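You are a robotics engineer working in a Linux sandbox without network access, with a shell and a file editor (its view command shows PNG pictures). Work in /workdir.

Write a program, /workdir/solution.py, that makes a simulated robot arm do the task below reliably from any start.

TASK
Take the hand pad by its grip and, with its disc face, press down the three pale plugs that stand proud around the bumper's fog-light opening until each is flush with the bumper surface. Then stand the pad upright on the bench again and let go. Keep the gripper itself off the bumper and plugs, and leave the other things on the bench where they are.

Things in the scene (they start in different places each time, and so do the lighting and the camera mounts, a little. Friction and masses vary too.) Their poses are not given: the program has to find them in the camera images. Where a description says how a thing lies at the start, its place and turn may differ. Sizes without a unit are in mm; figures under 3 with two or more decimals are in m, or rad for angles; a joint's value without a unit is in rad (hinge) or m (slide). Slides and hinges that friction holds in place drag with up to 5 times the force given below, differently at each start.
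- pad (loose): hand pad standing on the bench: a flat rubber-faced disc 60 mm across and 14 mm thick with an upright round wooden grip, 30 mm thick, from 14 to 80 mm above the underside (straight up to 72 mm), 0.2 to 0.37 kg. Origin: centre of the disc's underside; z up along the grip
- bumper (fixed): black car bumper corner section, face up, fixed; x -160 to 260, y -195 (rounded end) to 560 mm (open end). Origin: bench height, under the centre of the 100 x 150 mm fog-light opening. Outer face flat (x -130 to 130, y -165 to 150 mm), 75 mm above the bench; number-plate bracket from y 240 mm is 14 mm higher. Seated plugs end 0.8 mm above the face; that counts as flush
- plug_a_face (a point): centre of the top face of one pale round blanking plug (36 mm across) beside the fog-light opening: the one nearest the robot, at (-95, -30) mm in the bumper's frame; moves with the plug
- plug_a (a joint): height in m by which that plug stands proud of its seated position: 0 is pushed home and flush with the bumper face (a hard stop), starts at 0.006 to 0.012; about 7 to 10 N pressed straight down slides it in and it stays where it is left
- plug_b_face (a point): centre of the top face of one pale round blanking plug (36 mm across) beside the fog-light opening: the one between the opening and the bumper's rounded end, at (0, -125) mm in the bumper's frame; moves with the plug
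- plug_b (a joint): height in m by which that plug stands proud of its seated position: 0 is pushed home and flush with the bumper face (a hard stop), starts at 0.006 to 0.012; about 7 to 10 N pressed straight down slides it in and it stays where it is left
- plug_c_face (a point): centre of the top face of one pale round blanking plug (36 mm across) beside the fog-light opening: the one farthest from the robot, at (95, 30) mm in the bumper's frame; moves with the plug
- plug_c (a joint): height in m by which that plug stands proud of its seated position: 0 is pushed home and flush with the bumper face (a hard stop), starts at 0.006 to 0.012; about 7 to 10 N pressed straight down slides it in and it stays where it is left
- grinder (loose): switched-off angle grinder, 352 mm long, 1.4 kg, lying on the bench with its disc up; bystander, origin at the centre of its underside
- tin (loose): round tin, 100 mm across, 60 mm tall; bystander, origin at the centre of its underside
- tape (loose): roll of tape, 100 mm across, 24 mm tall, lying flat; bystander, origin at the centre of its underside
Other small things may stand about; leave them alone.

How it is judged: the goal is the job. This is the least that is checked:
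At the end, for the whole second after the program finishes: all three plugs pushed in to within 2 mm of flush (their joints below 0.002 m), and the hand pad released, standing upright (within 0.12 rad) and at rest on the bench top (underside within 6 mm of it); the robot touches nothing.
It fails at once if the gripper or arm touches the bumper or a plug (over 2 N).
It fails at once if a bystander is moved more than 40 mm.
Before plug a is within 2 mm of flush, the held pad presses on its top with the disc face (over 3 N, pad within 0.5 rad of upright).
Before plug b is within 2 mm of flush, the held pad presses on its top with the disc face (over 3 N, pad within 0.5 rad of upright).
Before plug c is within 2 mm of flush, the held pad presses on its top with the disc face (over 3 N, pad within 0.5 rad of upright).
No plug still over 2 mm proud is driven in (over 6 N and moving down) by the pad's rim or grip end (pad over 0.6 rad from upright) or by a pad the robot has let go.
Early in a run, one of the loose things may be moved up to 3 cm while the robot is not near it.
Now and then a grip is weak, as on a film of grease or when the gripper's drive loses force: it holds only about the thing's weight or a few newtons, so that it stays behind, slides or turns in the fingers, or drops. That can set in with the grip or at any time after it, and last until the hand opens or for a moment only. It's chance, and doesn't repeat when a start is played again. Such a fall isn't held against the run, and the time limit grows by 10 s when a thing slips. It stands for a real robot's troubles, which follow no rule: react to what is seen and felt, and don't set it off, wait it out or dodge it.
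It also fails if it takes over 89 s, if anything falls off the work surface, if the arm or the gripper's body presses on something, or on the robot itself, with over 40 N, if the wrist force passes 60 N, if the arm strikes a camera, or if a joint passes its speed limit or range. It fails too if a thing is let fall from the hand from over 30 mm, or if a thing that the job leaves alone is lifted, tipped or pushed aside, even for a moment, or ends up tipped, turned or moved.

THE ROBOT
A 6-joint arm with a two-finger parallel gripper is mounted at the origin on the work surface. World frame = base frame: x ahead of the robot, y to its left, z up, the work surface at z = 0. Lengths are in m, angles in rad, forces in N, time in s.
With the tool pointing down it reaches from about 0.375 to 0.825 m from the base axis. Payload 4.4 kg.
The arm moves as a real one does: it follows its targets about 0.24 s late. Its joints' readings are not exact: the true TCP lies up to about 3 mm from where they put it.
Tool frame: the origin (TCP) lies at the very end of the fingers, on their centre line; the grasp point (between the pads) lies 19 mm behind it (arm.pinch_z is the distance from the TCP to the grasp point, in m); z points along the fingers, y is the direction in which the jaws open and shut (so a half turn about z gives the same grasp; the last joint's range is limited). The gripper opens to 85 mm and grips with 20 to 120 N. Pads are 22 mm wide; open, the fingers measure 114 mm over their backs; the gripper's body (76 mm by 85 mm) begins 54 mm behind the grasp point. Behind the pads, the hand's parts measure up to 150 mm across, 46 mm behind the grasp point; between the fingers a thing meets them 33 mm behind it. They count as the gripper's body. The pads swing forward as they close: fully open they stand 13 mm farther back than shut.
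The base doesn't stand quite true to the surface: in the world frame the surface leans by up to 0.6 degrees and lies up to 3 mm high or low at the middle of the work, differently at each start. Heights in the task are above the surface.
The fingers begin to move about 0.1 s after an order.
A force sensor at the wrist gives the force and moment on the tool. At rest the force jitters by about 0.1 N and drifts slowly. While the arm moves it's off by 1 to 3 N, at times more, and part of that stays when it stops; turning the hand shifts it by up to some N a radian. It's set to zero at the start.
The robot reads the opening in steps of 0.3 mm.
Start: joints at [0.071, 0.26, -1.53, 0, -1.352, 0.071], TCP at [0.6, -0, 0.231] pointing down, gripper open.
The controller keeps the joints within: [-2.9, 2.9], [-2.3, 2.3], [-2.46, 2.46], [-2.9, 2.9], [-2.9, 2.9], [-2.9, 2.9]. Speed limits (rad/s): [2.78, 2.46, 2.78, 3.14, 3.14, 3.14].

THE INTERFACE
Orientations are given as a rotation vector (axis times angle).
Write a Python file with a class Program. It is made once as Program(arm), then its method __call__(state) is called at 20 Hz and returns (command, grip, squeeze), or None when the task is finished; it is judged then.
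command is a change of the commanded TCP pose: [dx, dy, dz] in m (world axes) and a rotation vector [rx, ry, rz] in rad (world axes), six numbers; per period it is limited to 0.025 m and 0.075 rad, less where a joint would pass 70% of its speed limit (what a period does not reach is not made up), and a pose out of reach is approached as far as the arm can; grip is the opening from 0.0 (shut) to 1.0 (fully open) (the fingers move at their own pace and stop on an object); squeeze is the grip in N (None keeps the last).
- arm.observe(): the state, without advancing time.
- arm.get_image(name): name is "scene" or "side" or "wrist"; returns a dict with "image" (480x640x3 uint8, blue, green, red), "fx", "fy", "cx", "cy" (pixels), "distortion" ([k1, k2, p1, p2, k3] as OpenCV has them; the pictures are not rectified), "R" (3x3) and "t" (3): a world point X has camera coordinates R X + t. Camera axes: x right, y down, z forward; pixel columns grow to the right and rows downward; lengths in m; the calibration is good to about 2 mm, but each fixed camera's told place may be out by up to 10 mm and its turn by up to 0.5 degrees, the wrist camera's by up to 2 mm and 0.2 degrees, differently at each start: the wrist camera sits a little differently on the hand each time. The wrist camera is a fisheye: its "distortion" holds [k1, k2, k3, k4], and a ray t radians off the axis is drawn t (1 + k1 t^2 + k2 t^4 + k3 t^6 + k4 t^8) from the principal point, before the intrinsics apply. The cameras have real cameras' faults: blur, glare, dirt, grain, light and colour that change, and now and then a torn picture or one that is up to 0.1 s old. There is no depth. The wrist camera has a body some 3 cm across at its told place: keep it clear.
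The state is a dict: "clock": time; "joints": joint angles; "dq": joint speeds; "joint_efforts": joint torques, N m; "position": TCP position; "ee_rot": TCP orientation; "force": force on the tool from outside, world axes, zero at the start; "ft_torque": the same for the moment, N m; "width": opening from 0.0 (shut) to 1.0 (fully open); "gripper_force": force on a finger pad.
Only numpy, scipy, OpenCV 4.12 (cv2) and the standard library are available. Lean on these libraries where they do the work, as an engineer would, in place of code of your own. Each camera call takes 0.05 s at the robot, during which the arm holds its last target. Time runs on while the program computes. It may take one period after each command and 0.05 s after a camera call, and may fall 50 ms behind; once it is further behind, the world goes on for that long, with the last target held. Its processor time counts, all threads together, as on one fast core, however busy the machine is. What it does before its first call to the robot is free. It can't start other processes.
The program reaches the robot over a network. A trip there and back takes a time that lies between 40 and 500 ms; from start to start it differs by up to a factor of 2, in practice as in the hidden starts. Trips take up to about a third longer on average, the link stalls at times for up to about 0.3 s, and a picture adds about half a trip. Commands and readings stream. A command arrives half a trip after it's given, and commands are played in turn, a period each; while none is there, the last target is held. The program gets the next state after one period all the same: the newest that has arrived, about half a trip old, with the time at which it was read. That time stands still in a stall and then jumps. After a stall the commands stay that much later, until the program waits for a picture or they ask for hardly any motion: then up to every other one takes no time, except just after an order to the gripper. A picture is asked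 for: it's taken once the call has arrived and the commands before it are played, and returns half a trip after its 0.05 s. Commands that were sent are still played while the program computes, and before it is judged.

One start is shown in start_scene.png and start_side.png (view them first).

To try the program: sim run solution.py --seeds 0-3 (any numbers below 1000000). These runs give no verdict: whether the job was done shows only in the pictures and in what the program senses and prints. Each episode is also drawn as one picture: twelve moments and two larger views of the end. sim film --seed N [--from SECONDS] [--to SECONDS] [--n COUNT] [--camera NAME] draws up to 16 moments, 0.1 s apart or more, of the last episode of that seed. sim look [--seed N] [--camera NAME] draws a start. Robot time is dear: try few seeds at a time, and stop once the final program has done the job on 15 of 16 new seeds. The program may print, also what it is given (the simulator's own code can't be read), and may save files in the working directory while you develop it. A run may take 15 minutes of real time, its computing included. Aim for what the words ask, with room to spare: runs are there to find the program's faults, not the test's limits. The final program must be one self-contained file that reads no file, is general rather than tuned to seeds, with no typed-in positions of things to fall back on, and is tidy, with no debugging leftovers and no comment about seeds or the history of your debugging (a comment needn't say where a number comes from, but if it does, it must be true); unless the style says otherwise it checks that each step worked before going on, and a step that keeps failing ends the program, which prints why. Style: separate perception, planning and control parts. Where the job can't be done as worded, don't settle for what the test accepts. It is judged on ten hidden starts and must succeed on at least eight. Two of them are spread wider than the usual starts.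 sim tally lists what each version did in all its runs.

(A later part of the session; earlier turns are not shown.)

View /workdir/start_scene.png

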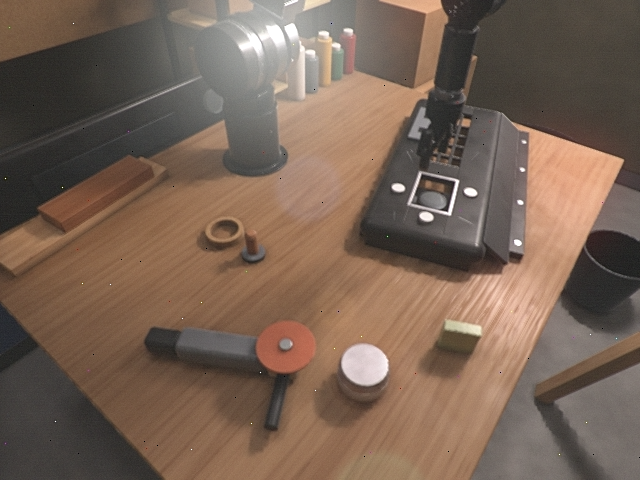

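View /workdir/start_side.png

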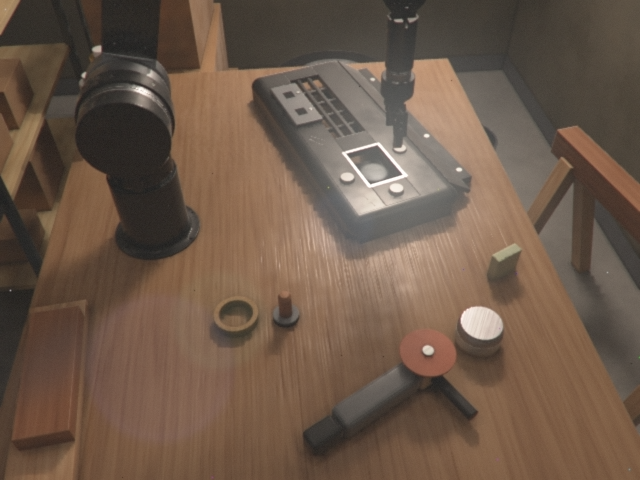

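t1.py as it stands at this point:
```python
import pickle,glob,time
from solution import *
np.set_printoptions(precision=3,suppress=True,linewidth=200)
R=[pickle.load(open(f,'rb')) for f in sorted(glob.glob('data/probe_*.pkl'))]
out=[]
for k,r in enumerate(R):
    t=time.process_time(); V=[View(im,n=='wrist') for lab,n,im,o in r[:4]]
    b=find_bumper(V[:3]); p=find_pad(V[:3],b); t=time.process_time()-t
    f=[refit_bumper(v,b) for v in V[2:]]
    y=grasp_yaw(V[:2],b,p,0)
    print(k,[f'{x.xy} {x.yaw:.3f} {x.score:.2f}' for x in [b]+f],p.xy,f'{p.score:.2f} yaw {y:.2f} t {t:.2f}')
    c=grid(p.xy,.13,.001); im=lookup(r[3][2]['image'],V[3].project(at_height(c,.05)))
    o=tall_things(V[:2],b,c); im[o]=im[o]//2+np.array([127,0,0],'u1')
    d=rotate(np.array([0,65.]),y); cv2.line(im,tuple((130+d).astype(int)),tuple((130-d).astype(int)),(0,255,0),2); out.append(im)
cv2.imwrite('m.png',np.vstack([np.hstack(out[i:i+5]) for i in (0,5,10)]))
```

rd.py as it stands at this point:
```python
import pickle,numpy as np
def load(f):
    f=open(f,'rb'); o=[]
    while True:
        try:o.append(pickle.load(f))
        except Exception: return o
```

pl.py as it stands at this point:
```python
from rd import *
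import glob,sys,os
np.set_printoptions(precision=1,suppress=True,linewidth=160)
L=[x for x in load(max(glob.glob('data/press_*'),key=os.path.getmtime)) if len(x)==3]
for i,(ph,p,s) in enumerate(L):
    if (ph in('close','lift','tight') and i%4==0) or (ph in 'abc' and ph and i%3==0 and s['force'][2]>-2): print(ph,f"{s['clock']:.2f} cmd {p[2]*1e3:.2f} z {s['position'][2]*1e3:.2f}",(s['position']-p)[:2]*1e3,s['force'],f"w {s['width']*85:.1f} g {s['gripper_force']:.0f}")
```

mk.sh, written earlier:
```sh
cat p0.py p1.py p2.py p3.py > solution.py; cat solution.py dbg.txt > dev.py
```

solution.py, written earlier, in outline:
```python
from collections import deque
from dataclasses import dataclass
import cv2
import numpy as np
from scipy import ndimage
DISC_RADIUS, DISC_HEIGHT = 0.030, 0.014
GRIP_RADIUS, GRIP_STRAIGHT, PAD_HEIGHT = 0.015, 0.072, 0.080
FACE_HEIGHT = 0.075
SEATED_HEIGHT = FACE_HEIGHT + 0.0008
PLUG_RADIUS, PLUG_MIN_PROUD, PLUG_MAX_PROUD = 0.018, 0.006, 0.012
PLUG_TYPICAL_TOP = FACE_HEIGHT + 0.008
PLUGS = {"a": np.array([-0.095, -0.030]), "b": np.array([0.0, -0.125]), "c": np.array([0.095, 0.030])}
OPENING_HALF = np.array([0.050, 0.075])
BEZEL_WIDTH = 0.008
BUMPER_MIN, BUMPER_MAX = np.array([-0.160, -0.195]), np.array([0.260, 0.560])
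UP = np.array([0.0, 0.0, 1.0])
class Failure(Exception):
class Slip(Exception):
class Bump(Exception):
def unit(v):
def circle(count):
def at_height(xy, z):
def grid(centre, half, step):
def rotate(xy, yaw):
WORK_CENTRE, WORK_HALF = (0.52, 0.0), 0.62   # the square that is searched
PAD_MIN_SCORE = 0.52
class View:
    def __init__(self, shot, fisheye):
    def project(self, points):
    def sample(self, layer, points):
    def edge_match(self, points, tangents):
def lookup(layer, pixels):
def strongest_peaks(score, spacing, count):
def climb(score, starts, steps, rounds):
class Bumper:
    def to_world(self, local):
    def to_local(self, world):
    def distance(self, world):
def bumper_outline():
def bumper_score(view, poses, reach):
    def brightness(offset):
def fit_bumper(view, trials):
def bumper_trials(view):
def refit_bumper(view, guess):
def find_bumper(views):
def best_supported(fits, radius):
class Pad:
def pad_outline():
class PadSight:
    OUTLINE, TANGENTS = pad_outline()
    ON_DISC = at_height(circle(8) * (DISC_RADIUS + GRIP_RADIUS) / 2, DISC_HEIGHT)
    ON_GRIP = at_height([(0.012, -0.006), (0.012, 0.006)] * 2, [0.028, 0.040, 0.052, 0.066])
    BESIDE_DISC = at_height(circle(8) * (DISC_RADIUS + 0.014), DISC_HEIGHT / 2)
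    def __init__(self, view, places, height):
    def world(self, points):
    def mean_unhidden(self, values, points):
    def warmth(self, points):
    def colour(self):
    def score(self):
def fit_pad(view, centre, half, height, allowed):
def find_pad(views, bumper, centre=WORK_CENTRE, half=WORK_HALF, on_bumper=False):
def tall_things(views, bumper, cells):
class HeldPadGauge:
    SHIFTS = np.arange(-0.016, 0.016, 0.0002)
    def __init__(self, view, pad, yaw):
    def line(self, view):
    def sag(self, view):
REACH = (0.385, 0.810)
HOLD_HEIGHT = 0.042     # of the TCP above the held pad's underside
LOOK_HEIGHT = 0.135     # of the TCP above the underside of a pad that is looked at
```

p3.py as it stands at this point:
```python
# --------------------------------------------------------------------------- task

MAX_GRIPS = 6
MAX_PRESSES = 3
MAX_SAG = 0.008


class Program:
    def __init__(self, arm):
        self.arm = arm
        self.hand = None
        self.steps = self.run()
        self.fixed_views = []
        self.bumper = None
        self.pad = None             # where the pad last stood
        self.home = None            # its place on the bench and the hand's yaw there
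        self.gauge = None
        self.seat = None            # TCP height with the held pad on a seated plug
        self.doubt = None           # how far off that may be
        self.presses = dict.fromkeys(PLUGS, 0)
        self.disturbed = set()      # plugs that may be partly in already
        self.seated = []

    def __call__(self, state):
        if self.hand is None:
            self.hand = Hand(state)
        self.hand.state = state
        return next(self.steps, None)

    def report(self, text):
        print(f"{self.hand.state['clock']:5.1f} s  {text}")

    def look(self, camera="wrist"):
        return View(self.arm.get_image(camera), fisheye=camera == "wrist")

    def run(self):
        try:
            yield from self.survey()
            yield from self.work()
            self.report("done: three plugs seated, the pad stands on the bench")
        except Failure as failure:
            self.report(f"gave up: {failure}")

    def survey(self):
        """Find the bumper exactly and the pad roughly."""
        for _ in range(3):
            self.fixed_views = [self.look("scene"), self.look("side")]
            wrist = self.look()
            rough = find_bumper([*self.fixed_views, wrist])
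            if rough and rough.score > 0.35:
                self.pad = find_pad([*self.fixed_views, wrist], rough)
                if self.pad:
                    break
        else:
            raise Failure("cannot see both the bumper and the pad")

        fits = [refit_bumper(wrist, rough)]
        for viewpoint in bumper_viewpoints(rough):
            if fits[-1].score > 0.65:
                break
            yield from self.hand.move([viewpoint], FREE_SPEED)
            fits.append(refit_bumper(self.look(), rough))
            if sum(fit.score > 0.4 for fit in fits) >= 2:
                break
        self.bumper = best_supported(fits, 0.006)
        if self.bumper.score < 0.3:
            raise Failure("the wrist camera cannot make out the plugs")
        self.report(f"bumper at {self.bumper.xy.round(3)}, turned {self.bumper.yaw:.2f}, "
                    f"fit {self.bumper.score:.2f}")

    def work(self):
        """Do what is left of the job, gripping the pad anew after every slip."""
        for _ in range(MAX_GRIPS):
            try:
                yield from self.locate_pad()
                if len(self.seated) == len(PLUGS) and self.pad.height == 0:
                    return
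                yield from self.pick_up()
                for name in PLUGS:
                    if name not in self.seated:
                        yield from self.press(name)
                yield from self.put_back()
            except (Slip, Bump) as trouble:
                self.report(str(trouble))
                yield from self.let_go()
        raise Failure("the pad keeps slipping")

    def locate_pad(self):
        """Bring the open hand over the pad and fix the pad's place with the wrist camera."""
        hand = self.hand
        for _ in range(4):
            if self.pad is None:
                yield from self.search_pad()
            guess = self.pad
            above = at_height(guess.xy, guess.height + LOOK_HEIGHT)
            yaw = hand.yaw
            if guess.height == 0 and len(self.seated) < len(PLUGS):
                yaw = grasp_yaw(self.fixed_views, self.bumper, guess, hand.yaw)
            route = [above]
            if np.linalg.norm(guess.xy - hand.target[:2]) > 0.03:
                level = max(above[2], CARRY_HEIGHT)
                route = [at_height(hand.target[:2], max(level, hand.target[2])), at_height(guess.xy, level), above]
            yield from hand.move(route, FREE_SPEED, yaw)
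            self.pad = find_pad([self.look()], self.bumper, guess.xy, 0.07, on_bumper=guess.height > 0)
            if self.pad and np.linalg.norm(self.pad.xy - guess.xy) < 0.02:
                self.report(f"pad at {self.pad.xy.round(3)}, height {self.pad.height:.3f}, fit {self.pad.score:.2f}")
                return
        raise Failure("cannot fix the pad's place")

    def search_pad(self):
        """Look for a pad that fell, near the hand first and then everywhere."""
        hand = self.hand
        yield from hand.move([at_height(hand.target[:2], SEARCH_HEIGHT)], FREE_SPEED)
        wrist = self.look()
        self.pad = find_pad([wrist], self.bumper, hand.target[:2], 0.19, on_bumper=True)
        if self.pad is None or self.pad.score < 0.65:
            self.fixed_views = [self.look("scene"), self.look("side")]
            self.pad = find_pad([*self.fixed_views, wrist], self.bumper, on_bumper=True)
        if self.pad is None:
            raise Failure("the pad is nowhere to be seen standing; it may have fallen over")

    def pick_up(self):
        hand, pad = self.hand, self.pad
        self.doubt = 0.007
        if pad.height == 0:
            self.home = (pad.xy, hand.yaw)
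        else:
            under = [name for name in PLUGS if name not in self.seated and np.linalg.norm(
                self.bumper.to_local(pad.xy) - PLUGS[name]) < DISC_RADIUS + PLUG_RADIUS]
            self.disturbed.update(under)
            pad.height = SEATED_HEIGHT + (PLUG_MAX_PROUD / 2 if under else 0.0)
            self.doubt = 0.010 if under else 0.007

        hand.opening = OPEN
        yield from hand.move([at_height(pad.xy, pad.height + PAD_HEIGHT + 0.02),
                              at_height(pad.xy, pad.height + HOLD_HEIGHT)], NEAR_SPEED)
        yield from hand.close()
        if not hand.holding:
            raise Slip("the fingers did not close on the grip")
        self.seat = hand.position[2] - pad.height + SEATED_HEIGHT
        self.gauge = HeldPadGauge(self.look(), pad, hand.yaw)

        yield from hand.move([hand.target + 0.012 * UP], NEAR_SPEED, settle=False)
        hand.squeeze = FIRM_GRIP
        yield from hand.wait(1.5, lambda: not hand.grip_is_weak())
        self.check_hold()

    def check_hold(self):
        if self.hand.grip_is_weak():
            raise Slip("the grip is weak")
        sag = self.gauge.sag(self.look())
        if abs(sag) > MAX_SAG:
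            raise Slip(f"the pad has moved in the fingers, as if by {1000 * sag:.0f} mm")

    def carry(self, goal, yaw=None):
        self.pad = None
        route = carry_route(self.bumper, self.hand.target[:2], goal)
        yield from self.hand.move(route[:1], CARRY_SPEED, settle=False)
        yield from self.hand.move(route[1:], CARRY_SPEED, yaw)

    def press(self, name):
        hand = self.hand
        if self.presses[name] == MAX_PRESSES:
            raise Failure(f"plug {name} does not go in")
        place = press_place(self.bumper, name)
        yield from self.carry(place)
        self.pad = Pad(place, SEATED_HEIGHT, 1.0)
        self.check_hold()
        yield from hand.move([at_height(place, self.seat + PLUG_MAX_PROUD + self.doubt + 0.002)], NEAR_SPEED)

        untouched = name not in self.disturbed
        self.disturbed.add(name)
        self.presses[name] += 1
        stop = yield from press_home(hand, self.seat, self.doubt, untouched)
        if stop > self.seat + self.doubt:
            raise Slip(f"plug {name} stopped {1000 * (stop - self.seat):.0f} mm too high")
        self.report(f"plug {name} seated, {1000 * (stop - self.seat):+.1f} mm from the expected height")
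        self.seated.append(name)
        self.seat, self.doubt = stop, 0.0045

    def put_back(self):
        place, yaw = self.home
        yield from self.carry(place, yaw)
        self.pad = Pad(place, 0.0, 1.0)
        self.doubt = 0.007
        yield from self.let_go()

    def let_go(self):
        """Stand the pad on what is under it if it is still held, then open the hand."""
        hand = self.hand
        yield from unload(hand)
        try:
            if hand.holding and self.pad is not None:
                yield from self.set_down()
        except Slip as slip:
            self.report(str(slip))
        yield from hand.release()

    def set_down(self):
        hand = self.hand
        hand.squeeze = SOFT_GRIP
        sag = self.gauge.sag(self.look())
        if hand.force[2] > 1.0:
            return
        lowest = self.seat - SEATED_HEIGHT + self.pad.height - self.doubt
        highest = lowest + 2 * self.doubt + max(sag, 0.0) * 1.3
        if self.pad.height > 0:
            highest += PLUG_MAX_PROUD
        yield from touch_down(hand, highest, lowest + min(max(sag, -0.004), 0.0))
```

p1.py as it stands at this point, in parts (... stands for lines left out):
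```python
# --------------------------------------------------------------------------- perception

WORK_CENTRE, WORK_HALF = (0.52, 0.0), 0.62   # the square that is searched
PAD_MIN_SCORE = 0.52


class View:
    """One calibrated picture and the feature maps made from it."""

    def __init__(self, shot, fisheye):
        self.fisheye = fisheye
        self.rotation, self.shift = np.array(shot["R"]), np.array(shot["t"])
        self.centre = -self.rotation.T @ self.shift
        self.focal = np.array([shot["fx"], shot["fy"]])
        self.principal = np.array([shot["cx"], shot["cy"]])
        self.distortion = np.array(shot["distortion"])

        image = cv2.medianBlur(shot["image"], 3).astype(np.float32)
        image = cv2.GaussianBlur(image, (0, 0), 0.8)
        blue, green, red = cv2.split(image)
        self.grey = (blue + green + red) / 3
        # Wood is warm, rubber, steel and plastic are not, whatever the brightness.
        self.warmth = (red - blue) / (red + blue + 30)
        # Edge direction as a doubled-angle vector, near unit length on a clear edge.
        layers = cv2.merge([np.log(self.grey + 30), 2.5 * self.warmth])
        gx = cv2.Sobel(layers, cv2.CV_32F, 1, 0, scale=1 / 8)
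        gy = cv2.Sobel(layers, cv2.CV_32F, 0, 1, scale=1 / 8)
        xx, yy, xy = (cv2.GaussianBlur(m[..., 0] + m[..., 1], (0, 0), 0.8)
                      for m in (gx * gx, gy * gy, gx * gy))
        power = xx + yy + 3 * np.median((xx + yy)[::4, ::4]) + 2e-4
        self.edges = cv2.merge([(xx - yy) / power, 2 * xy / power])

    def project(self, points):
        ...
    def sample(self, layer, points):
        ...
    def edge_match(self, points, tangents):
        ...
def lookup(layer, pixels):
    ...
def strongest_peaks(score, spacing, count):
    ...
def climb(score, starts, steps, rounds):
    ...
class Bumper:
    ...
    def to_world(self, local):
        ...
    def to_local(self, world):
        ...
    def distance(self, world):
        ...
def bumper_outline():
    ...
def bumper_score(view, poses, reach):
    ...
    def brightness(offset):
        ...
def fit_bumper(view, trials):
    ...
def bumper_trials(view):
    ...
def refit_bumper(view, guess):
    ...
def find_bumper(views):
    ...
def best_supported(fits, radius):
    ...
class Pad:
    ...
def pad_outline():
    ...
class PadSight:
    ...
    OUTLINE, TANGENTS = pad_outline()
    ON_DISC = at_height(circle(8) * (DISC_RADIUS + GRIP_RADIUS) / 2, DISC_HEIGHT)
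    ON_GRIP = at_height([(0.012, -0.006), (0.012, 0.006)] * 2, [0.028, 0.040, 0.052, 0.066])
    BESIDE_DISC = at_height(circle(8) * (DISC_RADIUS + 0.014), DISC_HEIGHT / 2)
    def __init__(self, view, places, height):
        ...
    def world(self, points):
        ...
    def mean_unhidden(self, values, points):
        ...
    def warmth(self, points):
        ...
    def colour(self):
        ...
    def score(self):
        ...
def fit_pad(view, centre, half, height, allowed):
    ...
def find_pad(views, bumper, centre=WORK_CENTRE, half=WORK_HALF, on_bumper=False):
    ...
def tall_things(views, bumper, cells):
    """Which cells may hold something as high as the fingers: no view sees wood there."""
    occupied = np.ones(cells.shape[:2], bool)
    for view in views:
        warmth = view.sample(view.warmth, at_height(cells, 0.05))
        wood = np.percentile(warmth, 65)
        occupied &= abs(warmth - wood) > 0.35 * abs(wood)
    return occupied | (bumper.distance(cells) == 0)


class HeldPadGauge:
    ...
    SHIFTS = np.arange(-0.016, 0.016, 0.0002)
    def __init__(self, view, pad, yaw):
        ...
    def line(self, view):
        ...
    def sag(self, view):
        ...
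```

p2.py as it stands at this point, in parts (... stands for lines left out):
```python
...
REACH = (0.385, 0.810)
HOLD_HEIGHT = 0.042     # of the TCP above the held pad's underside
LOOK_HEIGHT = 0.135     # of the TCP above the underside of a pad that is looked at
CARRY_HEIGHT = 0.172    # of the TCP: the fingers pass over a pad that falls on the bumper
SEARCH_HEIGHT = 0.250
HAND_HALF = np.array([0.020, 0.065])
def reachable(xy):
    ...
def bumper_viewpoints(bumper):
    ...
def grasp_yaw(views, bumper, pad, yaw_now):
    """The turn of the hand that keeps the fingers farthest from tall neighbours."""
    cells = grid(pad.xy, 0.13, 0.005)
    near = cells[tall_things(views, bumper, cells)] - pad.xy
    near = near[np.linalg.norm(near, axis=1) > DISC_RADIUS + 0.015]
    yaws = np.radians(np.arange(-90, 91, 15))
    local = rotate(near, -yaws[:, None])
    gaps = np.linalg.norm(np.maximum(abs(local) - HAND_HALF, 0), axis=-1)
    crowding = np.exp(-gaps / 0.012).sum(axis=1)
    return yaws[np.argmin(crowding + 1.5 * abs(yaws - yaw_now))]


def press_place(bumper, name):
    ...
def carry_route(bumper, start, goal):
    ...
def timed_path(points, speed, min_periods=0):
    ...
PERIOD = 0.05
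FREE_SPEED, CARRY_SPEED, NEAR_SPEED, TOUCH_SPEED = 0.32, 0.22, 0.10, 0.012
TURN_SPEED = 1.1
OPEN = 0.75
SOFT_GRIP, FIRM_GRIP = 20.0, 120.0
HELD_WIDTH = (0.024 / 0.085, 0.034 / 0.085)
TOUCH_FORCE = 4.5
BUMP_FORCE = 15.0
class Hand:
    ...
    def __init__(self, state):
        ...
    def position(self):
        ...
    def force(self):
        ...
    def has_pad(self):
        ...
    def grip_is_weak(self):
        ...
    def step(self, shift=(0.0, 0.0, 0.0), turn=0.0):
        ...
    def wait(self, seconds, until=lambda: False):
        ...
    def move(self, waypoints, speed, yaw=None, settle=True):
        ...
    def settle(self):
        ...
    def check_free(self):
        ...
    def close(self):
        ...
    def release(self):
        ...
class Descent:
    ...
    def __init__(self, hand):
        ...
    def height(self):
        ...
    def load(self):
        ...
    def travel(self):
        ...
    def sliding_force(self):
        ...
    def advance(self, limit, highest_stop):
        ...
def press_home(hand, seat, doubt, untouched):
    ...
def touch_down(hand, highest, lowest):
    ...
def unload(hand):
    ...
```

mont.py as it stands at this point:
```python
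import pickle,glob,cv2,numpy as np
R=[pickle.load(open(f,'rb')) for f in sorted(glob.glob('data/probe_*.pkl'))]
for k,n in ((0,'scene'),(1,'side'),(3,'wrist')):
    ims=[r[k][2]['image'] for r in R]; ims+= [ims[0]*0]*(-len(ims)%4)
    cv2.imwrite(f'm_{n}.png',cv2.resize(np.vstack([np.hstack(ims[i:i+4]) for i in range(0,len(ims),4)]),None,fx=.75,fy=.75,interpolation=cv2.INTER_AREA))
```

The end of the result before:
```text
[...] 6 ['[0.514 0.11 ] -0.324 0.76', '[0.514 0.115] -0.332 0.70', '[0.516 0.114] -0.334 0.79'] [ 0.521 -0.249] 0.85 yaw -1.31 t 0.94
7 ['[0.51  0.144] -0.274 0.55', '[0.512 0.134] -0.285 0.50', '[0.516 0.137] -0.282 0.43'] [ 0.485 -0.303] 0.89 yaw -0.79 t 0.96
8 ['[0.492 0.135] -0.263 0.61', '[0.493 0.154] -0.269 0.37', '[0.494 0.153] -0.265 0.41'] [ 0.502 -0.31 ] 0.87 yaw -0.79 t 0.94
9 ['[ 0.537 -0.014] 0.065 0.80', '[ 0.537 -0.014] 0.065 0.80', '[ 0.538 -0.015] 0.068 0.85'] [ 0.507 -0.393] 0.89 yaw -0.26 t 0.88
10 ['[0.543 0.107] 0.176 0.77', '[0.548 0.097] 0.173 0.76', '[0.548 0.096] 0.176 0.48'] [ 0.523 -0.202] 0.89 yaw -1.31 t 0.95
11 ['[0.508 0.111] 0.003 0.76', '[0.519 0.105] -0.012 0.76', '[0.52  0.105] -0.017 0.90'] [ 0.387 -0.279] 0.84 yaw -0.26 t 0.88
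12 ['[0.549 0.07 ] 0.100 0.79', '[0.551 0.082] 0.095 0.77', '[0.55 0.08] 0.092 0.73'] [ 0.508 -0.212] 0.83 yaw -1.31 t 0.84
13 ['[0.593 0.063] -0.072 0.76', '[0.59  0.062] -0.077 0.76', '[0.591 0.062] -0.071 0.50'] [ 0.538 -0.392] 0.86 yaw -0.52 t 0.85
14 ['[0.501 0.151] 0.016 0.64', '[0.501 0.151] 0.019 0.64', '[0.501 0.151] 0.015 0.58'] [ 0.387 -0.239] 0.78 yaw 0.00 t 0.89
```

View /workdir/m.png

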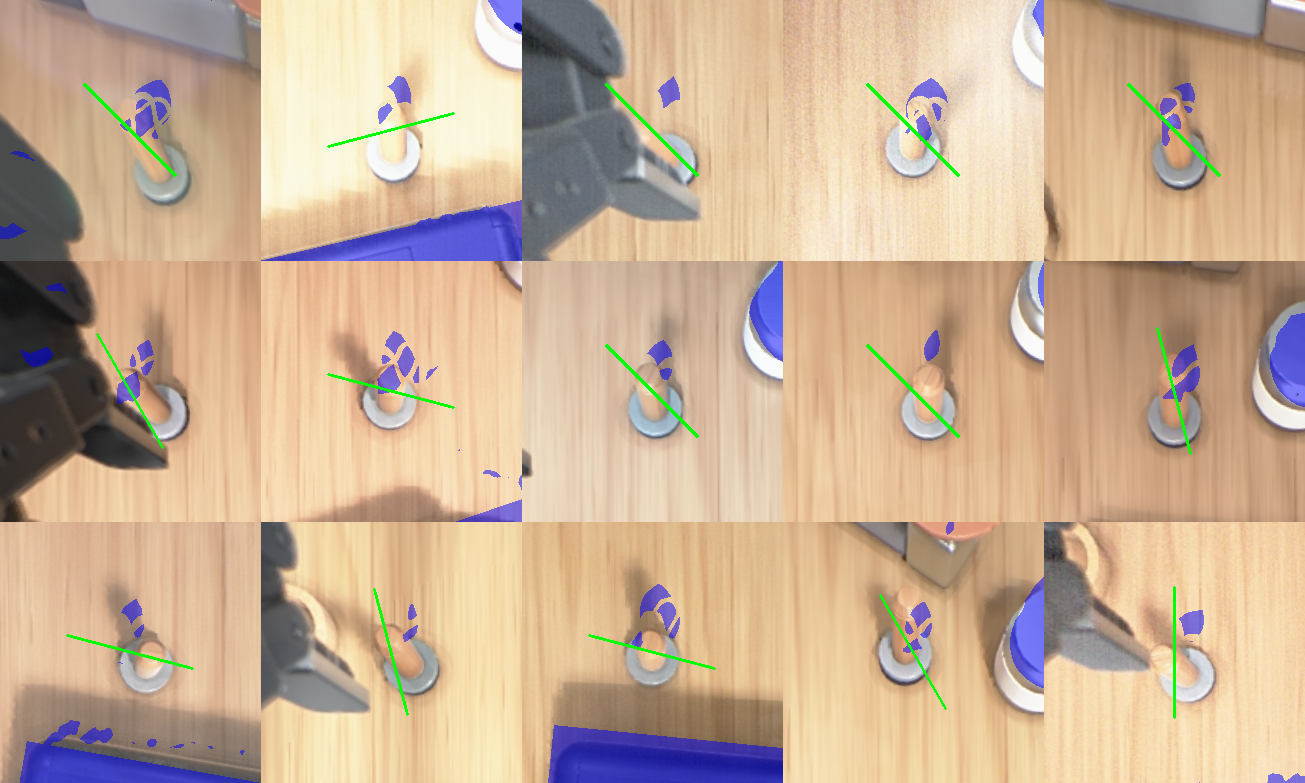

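```bash
cd /workdir; python3 - <<'E'
s=open('p3.py').read()
s=s.replace('''            self.fixed_views = [self.look("scene"), self.look("side")]
            wrist = self.look()
            rough = find_bumper([*self.fixed_views, wrist])''','''            self.overview = [self.look("scene"), self.look("side"), self.look()]
            rough = find_bumper(self.overview)''')
s=s.replace("find_pad([*self.fixed_views, wrist], rough)","find_pad(self.overview, rough)").replace("refit_bumper(wrist, rough)","refit_bumper(self.overview[-1], rough)")
s=s.replace('''self.fixed_views = [self.look("scene"), self.look("side")]
            self.pad = find_pad([*self.fixed_views, wrist], self''','''self.overview = [self.look("scene"), self.look("side"), wrist]
            self.pad = find_pad(self.overview, self''').replace("fixed_views","overview")
open('p3.py','w').write(s)
E
sed -i 's/abs(warmth - wood) > 0.35/abs(warmth - wood) >= 0.35/' p1.py; sed -i 's/> DISC_RADIUS + 0.015\]/> DISC_RADIUS + 0.025]/' p2.py; sh mk.sh; sed -i 's/V\[:2\]/V[:3]/g' t1.py; python3 t1.py | grep -o 'yaw.*' | tr '\n' ' '; sim run dev.py --seeds 0-2
```

```text
yaw 0.00 t 0.97 yaw 1.05 t 0.94 yaw 0.00 t 1.03 yaw 0.00 t 0.91 yaw 0.00 t 0.91 yaw 0.00 t 0.93 yaw 0.00 t 0.94 yaw 0.00 t 0.93 yaw 0.00 t 0.94 yaw 0.00 t 0.98 yaw -0.79 t 0.99 yaw 0.00 t 0.86 yaw -1.31 t 0.90 yaw 0.00 t 0.93 yaw 0.00 t 0.92 seed 0: ran (24.29 s, 1.92 s of it while the program computed)
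  peaks (forces smoothed over 0.04 s; joint_speed as a share of its limit): {'wrist_N': 1.32, 'joint_speed': 0.38}
  printed:
    14739509
      3.1 s  bumper at [0.572 0.025], turned -0.23, fit 0.53
     22.4 s  gave up: cannot fix the pad's place
seed 1: ran (61.21 s, 0.43 s of it while the program computed)
  peaks (forces smoothed over 0.04 s; joint_speed as a share of its limit): {'wrist_N': 42.96, 'joint_speed': 0.28}
  printed:
    14739459
      3.4 s  bumper at [0.486 0.194], turned -0.15, fit 0.74
      7.7 s  pad at [ 0.4   -0.234], height 0.000, fit 0.88 yaw 0.00
             sag 0.7 ref -0.0012000000000000899 line -0.001000000000000091
             sag 0.0 ref -0.0012000000000000899 line -0.0012000000000000899
     22.8 s  plug a seated, +0.1 mm from the expected height [travel 10.8 slide 8.675161221970203 load 32 delay 0.54]
             sag -0.7 ref -0.0012000000000000899 line -0.0014000000000000887
     30.7 s  plug b seated, -0.6 mm from the expected height [travel 7.9 slide 9.349727253837948 load 32 delay 0.54]
             sag 0.0 ref -0.0012000000000000899 line -0.0012000000000000899
     38.9 s  plug c seated, -1.4 mm from the expected height [travel 9.7 slide 8.60902559966441 load 39 delay 0.55]
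     38.9 s  the hand met something on its way
     42.7 s  pad at [0.587 0.212], height 0.078, fit 0.78 yaw 0.00
             sag 0.0 ref -0.0004000000000000947 line -0.0004000000000000947
             sag 0.7 ref -0.0004000000000000947 line -0.00020000000000009593
     59.3 s  pad at [ 0.4   -0.233], height 0.000, fit 0.87 yaw 0.00
     59.3 s  done: three plugs seated, the pad stands on the bench
seed 2: ran (61.1 s, 0.44 s of it while the program computed)
  peaks (forces smoothed over 0.04 s; joint_speed as a share of its limit): {'wrist_N': 46.98, 'joint_speed': 0.21}
  printed:
    14739454
      0.0 s  bumper at [0.56  0.055], turned -0.25, fit 0.80
      4.2 s  pad at [ 0.415 -0.402], height 0.000, fit 0.76 yaw 0.00
             sag 0.7 ref -0.0004000000000000947 line -0.00020000000000009593
             sag 0.7 ref -0.0004000000000000947 line -0.00020000000000009593
     19.4 s  plug a seated, +3.5 mm from the expected height [travel 8.8 slide 8.776997905422693 load 36 delay 0.58]
             sag 0.7 ref -0.0004000000000000947 line -0.00020000000000009593
     28.1 s  plug b seated, -0.8 mm from the expected height [travel 9.5 slide 9.00970595322261 load 36 delay 0.58]
             sag 0.7 ref -0.0004000000000000947 line -0.00020000000000009593
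     36.8 s  plug c seated, +1.0 mm from the expected height [travel 12.0 slide 8.692623755592644 load 33 delay 0.61]
     36.9 s  the hand met something on its way
     40.8 s  pad at [0.662 0.061], height 0.078, fit 0.90 yaw 0.00
             sag 0.0 ref -0.0008000000000000923 line -0.0008000000000000923
             sag 0.7 ref -0.0008000000000000923 line -0.0006000000000000935
     59.2 s  pad at [ 0.415 -0.402], height 0.000, fit 0.75 yaw 0.00
     59.2 s  done: three plugs seated, the pad stands on the bench
seed 0 drawn, picture: /workdir/pics/film_22_0.png
seed 1 drawn, picture: /workdir/pics/film_22_1.png
seed 2 drawn, picture: /workdir/pics/film_22_2.png
3 run
```

```bash
cd /workdir; cat > t3.py <<'E'
from rd import *
from solution import *
import sys
L=[x for x in load(f'data/run_{sys.argv[1]}.pkl') if len(x)==4 and x[1]=='wrist']
out=[]
for _,n,im,st in L[:9]:
    v=View(im,True); p=fit_pad(v,st['position'][:2],0.12,0.,lambda c:np.ones(c.shape[:2],bool))
    print(st['clock'],st['position'].round(3),p); out.append(im['image'])
out+=[out[0]*0]*(-len(out)%3)
cv2.imwrite('m.png',np.vstack([np.hstack(out[i:i+3]) for i in range(0,len(out),3)]))
E
python3 t3.py 14739509
```

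View /workdir/m.png

```text
0.0 [ 0.6   -0.     0.231] Pad(xy=array([0.61224725, 0.0817367 ]), height=0.0, score=0.14489580690788442)
3.1083 [ 0.494 -0.051  0.251] Pad(xy=array([ 0.53109365, -0.00935115]), height=0.0, score=0.20818203096663265)
6.0333 [ 0.564 -0.27   0.135] Pad(xy=array([ 0.56976582, -0.28738101]), height=0.0, score=0.4726557887350104)
8.0333 [ 0.564 -0.27   0.248] Pad(xy=array([ 0.56929715, -0.2872284 ]), height=0.0, score=0.4053016375233877)
11.525 [ 0.568 -0.287  0.138] Pad(xy=array([ 0.57030946, -0.28762911]), height=0.0, score=0.5068407356117812)
13.5333 [ 0.566 -0.287  0.248] Pad(xy=array([ 0.57027717, -0.28705264]), height=0.0, score=0.3648266357245435)
16.875 [ 0.567 -0.288  0.138] Pad(xy=array([ 0.57025924, -0.28746454]), height=0.0, score=0.5011754079290446)
18.85 [ 0.566 -0.287  0.247] Pad(xy=array([ 0.57010863, -0.28775216]), height=0.0, score=0.35718563005927584)
22.3667 [ 0.568 -0.287  0.137] Pad(xy=array([ 0.57021895, -0.28768694]), height=0.0, score=0.5006475803679344)
```

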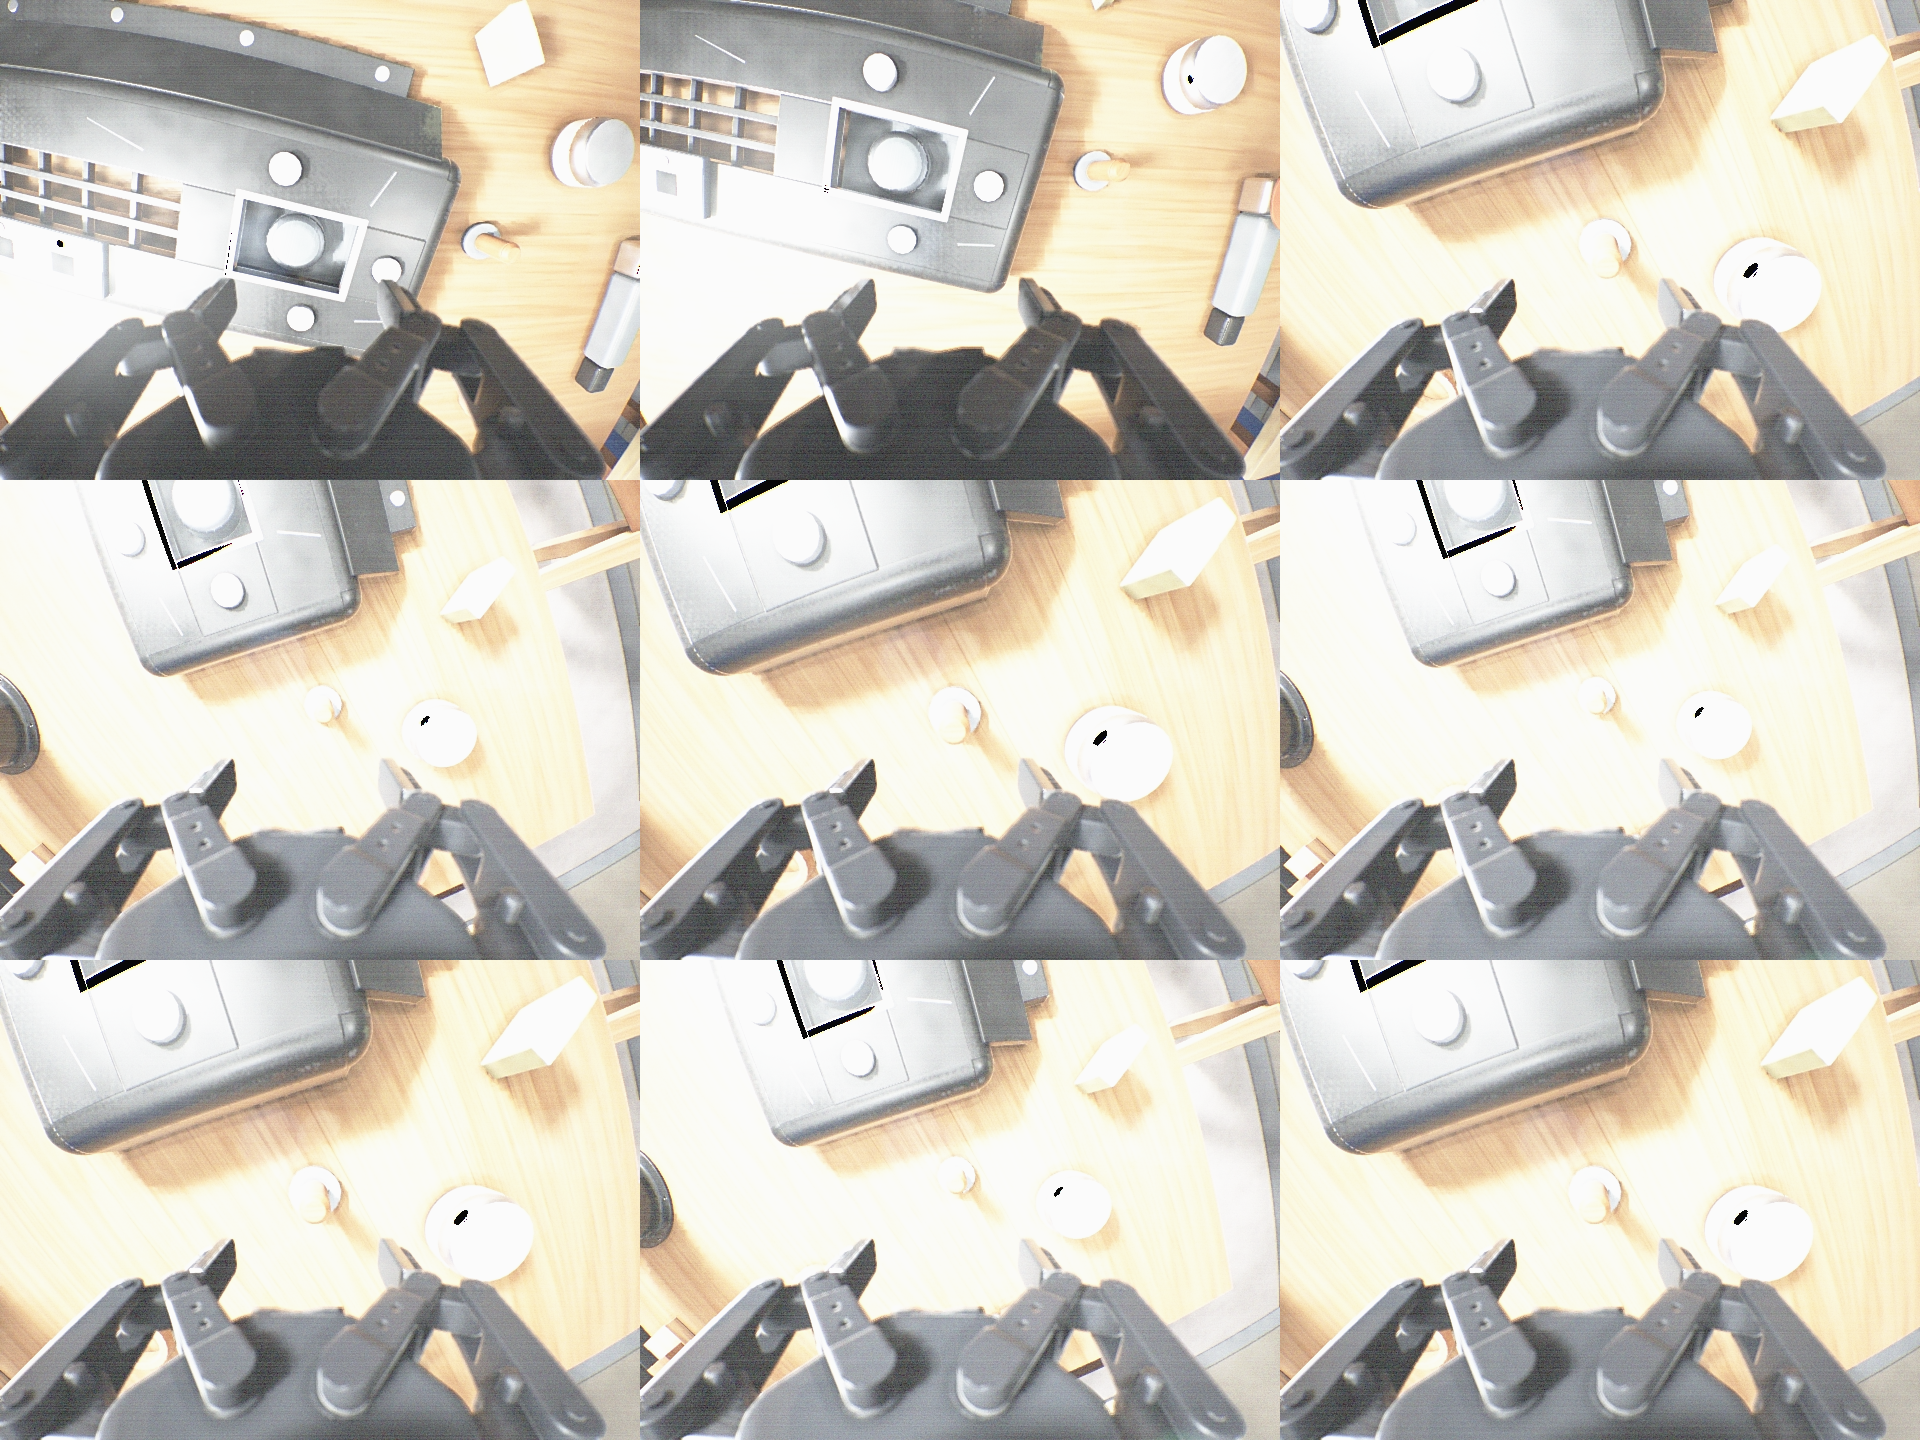

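```bash
cd /workdir; python3 - <<'E'
s=open('p1.py').read()
s=s.replace('''        image = cv2.medianBlur(shot["image"], 3).astype(np.float32)
        image = cv2.GaussianBlur(image, (0, 0), 0.8)
''','''        image = cv2.GaussianBlur(cv2.LUT(cv2.medianBlur(shot["image"], 3), TONES), (0, 0), 0.8)
''')
s=s.replace("PAD_MIN_SCORE = 0.52\n","""PAD_MIN_SCORE = 0.52
# Stretches the tones near white, where an overexposed picture keeps its detail.
TONES = (np.arange(256) + 400 * (np.arange(256) / 255) ** 12).astype(np.float32)
""")
open('p1.py','w').write(s)
E
sh mk.sh; cat > t4.py <<'E'
from rd import *
import solution as S, glob, pickle
from solution import *
R=[pickle.load(open(f,'rb')) for f in sorted(glob.glob('data/probe_*.pkl'))]
ims=[(x[2],x[1]=='wrist') for r in R for x in r[:4]]
hard=[(x[2],True) for x in load('data/run_14739509.pkl') if len(x)==4 and x[1]=='wrist']
al=lambda c:np.ones(c.shape[:2],bool)
for g,e in ((0,1),(200,8),(400,12),(500,20)):
    S.TONES=(np.arange(256)+g*(np.arange(256)/255)**e).astype('f4')
    T=[];F=[];B=[]
    for im,w in ims:
        v=View(im,w); p=fit_pad(v,(.5,-.3),.3,0.,al); q=fit_pad(v,(.5,-.3),.3,0.,lambda c:np.linalg.norm(c-p.xy,axis=-1)>.06)
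        if p.score>.55:T.append(p.score)
        F.append(q.score); B.append(find_bumper([v]).score)
    print(g,e,len(T),np.percentile(T,[0,10,50]).round(2),np.percentile(F,[50,90,100]).round(2),'B',np.percentile(B,[5,10,25,50]).round(2))
    print('   ',[f'{p.score:.2f} {p.xy.round(3)}' for p in (fit_pad(View(*h),(.57,-.28),.07,0.,al) for h in hard[:6])])
E
OMP_NUM_THREADS=1 python3 t4.py
```

```text
0 1 55 [0.65 0.7  0.8 ] [0.29 0.33 0.4 ] B [0.28 0.37 0.51 0.62]
    ['0.76 [ 0.564 -0.268]', '0.81 [ 0.564 -0.269]', '0.47 [ 0.57  -0.288]', '0.41 [ 0.569 -0.287]', '0.51 [ 0.57  -0.288]', '0.37 [ 0.57  -0.287]']
200 8 55 [0.66 0.71 0.82] [0.28 0.35 0.39] B [0.51 0.58 0.7  0.79]
    ['0.85 [ 0.565 -0.268]', '0.90 [ 0.564 -0.269]', '0.67 [ 0.57  -0.288]', '0.58 [ 0.569 -0.289]', '0.66 [ 0.57  -0.288]', '0.53 [ 0.57  -0.288]']
400 12 54 [0.66 0.72 0.81] [0.3  0.37 0.45] B [0.57 0.66 0.74 0.83]
    ['0.85 [ 0.564 -0.268]', '0.90 [ 0.564 -0.269]', '0.72 [ 0.57  -0.288]', '0.64 [ 0.569 -0.289]', '0.69 [ 0.57  -0.288]', '0.60 [ 0.57  -0.288]']
500 20 54 [0.66 0.71 0.82] [0.31 0.38 0.45] B [0.59 0.66 0.76 0.85]
    ['0.82 [ 0.565 -0.268]', '0.88 [ 0.564 -0.269]', '0.78 [ 0.571 -0.287]', '0.67 [ 0.569 -0.289]', '0.71 [ 0.57  -0.288]', '0.63 [ 0.57  -0.288]']
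```

```bash
cd /workdir; cat > pl.py <<'E'
from rd import *
import sys
np.set_printoptions(precision=1,suppress=True,linewidth=160)
L=[x for x in load(f'data/run_{sys.argv[1]}.pkl') if len(x)==3]
a,b,k=map(float,sys.argv[2:5])
for i,(ph,p,s) in enumerate(L):
    if a<s['clock']<b and i%k==0: print(ph,f"{s['clock']:.2f} cmd {p[2]*1e3:.2f} z {s['position'][2]*1e3:.2f}",(s['position']-p)[:2]*1e3,s['force'],f"w {s['width']*85:.1f} g {s['gripper_force']:.0f}")
E
python3 pl.py 14739454 11 20.5 3; python3 pl.py 14739454 49 60 5
```

```text
 11.13 cmd 172.00 z 172.81 [  -9.2 -126.3] [-0.5  0.2 -3.6] w 26.7 g 118
 11.29 cmd 172.00 z 174.82 [  -8.3 -126.5] [-0.4  0.  -3.2] w 26.7 g 118
 11.43 cmd 172.00 z 175.00 [  -8.4 -128.8] [ 0.5  0.2 -3. ] w 26.7 g 118
 11.58 cmd 172.00 z 174.71 [  -8.7 -129. ] [ 0.5 -0.5 -4.2] w 26.7 g 118
 11.72 cmd 172.00 z 174.64 [  -9.  -130.9] [-0.   0.6 -2.6] w 26.7 g 118
 11.87 cmd 172.00 z 174.62 [ -10.1 -132.8] [ 0.5 -1.1 -2.9] w 26.7 g 118
 11.98 cmd 172.00 z 174.60 [ -13.2 -139.9] [-0.6  0.3 -2.4] w 26.7 g 118
 12.14 cmd 172.00 z 174.52 [ -17.4 -137.7] [ 0.2  0.1 -3.9] w 26.7 g 118
 12.34 cmd 172.00 z 174.51 [ -19.9 -119.5] [ 0.3 -0.4 -2.9] w 26.7 g 118
 12.43 cmd 172.00 z 174.60 [ -21.3 -113.9] [ 0.   0.1 -3.3] w 26.7 g 118
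 12.60 cmd 172.00 z 174.67 [-18.4 -82.1] [-0.3 -0.7 -3.4] w 26.7 g 118
 12.78 cmd 172.00 z 172.99 [-16.1 -45.4] [ 0.5  1.  -3.3] w 26.7 g 118
 12.92 cmd 172.00 z 172.83 [-11.8 -24. ] [-0.8  0.6 -3.2] w 26.7 g 118
 13.06 cmd 172.00 z 172.85 [-6.3 -9.4] [ 0.6  0.3 -3.1] w 26.7 g 118
 13.23 cmd 172.00 z 172.03 [-1.8 -2.8] [ 0.1  0.1 -3.4] w 26.7 g 118
 13.37 cmd 171.06 z 171.86 [-1.1 -1.7] [ 0.1 -0.2 -3.2] w 26.7 g 118
 13.99 cmd 162.62 z 172.96 [ 0.4 -0. ] [ 0.3 -0.1 -3.5] w 26.7 g 118
 14.14 cmd 148.55 z 172.93 [0.4 0. ] [ 0.5 -0.  -3.3] w 26.7 g 118
 14.29 cmd 140.10 z 172.17 [0.9 0.1] [-0.   0.1 -3.6] w 26.7 g 118
 14.41 cmd 139.17 z 170.66 [3.4 0.6] [ 0.1 -0.3 -3. ] w 26.7 g 118
 14.57 cmd 139.17 z 162.21 [5.7 1.1] [-0.   0.5 -2.1] w 26.7 g 118
 14.73 cmd 139.17 z 145.76 [ 0.2 -0. ] [-0.3  0.1 -3.5] w 26.7 g 118
 14.87 cmd 139.17 z 140.23 [-0.9 -0.2] [-0.1 -0.3 -3.6] w 26.7 g 118
press 15.03 cmd 137.97 z 140.01 [0.4 0. ] [-0.2 -0.1 -3.2] w 26.7 g 118
press 15.13 cmd 136.17 z 140.01 [0.8 0.1] [-0.3  0.1 -3.1] w 26.7 g 118
press 15.29 cmd 134.37 z 139.69 [0.5 0.1] [-0.2  0.  -3.2] w 26.7 g 118
press 15.49 cmd 132.57 z 138.85 [ 0.1 -0. ] [-0.   0.2 -2.6] w 26.7 g 118
press 15.61 cmd 131.46 z 138.59 [0.6 0.1] [-0.1  0.1 -2.8] w 26.7 g 118
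press 15.75 cmd 130.27 z 137.95 [0.9 0.1] [-0.2  0.  -3. ] w 26.7 g 118
press 15.93 cmd 128.47 z 135.60 [0.8 0.1] [ 0.1  0.2 -2.9] w 26.7 g 118
press 16.08 cmd 126.68 z 132.96 [ 0.2 -0. ] [-0.2  0.  -3.1] w 26.7 g 118
press 16.19 cmd 124.89 z 131.73 [ 0.1 -0. ] [ 0.3 -0.  -3.1] w 26.7 g 118
press 16.36 cmd 123.77 z 130.46 [0.4 0. ] [ 0.3 -0.2 -3.2] w 26.7 g 118
press 16.54 cmd 123.77 z 129.08 [0.7 0.1] [-2.5 -1.2  8.9] w 26.7 g 120
press 16.66 cmd 123.74 z 127.81 [0.7 0.1] [-2.6 -0.8  8.8] w 26.7 g 120
press 16.79 cmd 123.50 z 126.24 [0.7 0.1] [-2.1 -0.6  8.6] w 26.7 g 120
press 16.98 cmd 123.40 z 125.14 [0.6 0.1] [-1.8 -0.2  8.6] w 26.7 g 120
press 17.11 cmd 122.76 z 125.01 [0.7 0.1] [-2.1 -0.2  8.4] w 26.7 g 120
press 17.27 cmd 122.14 z 124.96 [0.7 0.1] [-2.4 -0.4  8.3] w 26.7 g 120
press 17.43 cmd 121.87 z 124.87 [0.7 0.1] [-2.7 -0.4  8.3] w 26.7 g 120
press 17.57 cmd 121.83 z 124.73 [0.7 0.1] [-2.9 -0.6  8.3] w 26.7 g 120
press 17.73 cmd 121.51 z 124.06 [0.7 0.1] [-2.6 -0.3  8.5] w 26.7 g 120
press 17.89 cmd 120.90 z 123.33 [0.7 0.1] [-2.2  0.2  8.4] w 26.7 g 120
press 18.03 cmd 120.29 z 123.08 [0.7 0.1] [-2.2  0.   8.6] w 26.7 g 120
press 18.16 cmd 119.98 z 122.94 [0.7 0.1] [-2.2  0.1  8.7] w 26.7 g 120
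press 18.31 cmd 119.95 z 122.58 [0.7 0.1] [-2.4  0.4  9. ] w 26.7 g 120
press 18.47 cmd 119.64 z 121.98 [0.7 0.1] [-2.5  0.6  9.1] w 26.7 g 120
press 18.63 cmd 119.64 z 121.76 [0.8 0.1] [-4.5  0.7 22.8] w 26.7 g 121
press 18.77 cmd 119.30 z 121.77 [0.8 0.1] [-5.4  0.4 23.2] w 26.7 g 121
press 18.93 cmd 118.94 z 121.77 [0.9 0.1] [-6.2  0.  23.6] w 26.7 g 121
press 18.97 cmd 118.86 z 121.77 [0.9 0.1] [-6.3  0.1 23.7] w 26.7 g 121
press 19.21 cmd 118.75 z 121.77 [1.  0.1] [-7.5 -0.4 24.3] w 26.7 g 121
press 19.38 cmd 118.58 z 121.76 [1.1 0.1] [-7.7 -0.8 23.9] w 26.7 g 122
 19.52 cmd 122.14 z 121.59 [1.1 0.1] [-9.4  0.1 44.4] w 26.7 g 124
 19.68 cmd 136.39 z 121.57 [1.2 0.1] [-10.2  -0.2  45.4] w 26.7 g 124
 19.84 cmd 154.19 z 121.57 [1.2 0.2] [-10.7  -0.5  45.7] w 26.7 g 124
 19.98 cmd 168.44 z 121.58 [1.2 0.1] [-10.7  -0.5  45.7] w 26.7 g 124
 20.12 cmd 172.00 z 122.04 [-0.6  0.9] [ 0.2  0.1 -4.5] w 26.7 g 119
 20.28 cmd 172.00 z 132.31 [-4. 10.] [-0.6 -0.5 -4.6] w 26.7 g 119
 20.42 cmd 172.00 z 153.41 [ 6.5 31.7] [-0.2 -0.3 -2.5] w 26.7 g 119
 49.22 cmd 172.00 z 173.87 [4.1 7.8] [-0.6 -0.3 -2.5] w 27.0 g 118
 49.47 cmd 172.00 z 171.13 [0.8 1.7] [ 0.2 -0.5 -3.8] w 27.0 g 118
 50.21 cmd 168.75 z 171.91 [0.5 0.2] [ 0.   0.  -3.3] w 27.0 g 118
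 50.44 cmd 152.50 z 171.92 [0.5 0.2] [ 0.1  0.1 -3.3] w 27.0 g 118
 50.70 cmd 128.13 z 171.92 [0.5 0.1] [-0.2  0.3 -3.2] w 27.0 g 118
 50.95 cmd 103.75 z 162.97 [ 4.2 -3. ] [ 0.1 -0.4 -2.4] w 27.0 g 118
 51.20 cmd 79.38 z 133.41 [-0.   0.6] [-0.3 -0.  -4.2] w 27.0 g 118
 51.45 cmd 60.42 z 111.40 [ 0.8 -0.1] [-0.2 -0.1 -2.7] w 27.0 g 118
 51.69 cmd 55.01 z 87.80 [0.6 0.1] [-0.2 -0.4 -3. ] w 27.0 g 118
 51.95 cmd 55.01 z 65.47 [-0.   0.6] [ 0.2 -0.1 -2.9] w 27.0 g 118
 52.20 cmd 55.01 z 57.07 [0.3 0.3] [ 0.3  0.3 -3.1] w 27.0 g 118
 52.44 cmd 52.01 z 56.66 [ 0.8 -0.2] [ 0.1  0.  -3.3] w 27.0 g 118
 52.68 cmd 49.01 z 56.09 [ 0.7 -0.1] [-0.2 -0.1 -3.2] w 27.0 g 118
 52.95 cmd 48.58 z 53.17 [ 0.1 -0.1] [-0.2 -0.4 -3.3] w 27.0 g 118
 53.21 cmd 48.58 z 50.44 [ 0.2 -0.2] [-0.1  0.  -3.4] w 27.0 g 118
 53.45 cmd 47.84 z 49.23 [ 0.1 -0.1] [-0.   0.1 -3.6] w 27.0 g 118
 53.68 cmd 46.83 z 49.22 [ 0.2 -0.2] [-0.   0.2 -3.6] w 27.0 g 118
 53.93 cmd 46.82 z 49.23 [ 0.5 -0.4] [-0.   0.1 -3.4] w 27.0 g 118
 54.19 cmd 45.87 z 47.79 [ 0.4 -0.3] [-0.3 -0.1 -3.4] w 27.0 g 118
 54.43 cmd 45.06 z 46.85 [-0.3  0.2] [ 0.2 -0.1 -3.4] w 27.0 g 118
 54.70 cmd 44.90 z 46.77 [ 0. -0.] [ 0.1 -0.3 -3.3] w 27.0 g 118
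 54.94 cmd 43.90 z 45.63 [-0.   0.1] [-0.  -0.3 -3.3] w 27.0 g 118
 55.21 cmd 43.26 z 45.23 [ 0. -0.] [-0.2 -0.2 -3. ] w 27.0 g 118
 55.45 cmd 42.91 z 45.10 [ 0.4 -0.3] [-0.1 -0.  -3.2] w 27.0 g 118
 55.65 cmd 41.94 z 43.93 [ 0.2 -0.2] [-0.1 -0.  -3.5] w 27.0 g 118
 55.86 cmd 41.46 z 43.69 [ 0.3 -0.2] [ 0.1 -0.1 -2.9] w 27.0 g 118
 56.20 cmd 41.32 z 43.55 [ 0.7 -0.6] [ 0.   0.1 -3. ] w 27.0 g 118
 56.43 cmd 40.39 z 42.39 [ 0.5 -0.4] [-0.1  0.1 -3.7] w 27.0 g 118
 56.70 cmd 39.69 z 41.49 [-0.2  0.2] [ 0.1  0.1 -3.3] w 27.0 g 118
 56.96 cmd 39.38 z 41.12 [0.3 0.3] [ 0.3 -0.4 -3.4] w 27.0 g 118
 57.19 cmd 39.31 z 40.26 [0.1 0.3] [-3.8 -3.3 17.5] w 27.0 g 121
 57.42 cmd 39.31 z 40.26 [0.1 0.3] [-3.9 -3.3 17.7] w 27.0 g 121
 57.70 cmd 39.31 z 39.75 [0.4 0.2] [-0.1 -0.  -0.2] w 48.8 g 0
 57.95 cmd 65.89 z 39.50 [0.3 0.3] [ 0. -0. -0.] w 63.7 g 0
 58.21 cmd 117.28 z 39.49 [0.3 0.3] [-0.   0.1  0. ] w 63.7 g 0
 58.46 cmd 135.00 z 50.34 [-5.3  5. ] [ 0.  -0.4 -0.7] w 63.7 g 0
 58.67 cmd 135.00 z 97.16 [-0.6  1.1] [0.8 0.7 0.9] w 63.7 g 0
 58.95 cmd 135.00 z 131.78 [ 1.4 -0.6] [-0.   0.2  0.3] w 63.7 g 0
 59.20 cmd 135.00 z 133.39 [-0.2  0.7] [-0.1  0.3 -0.4] w 63.7 g 0
```

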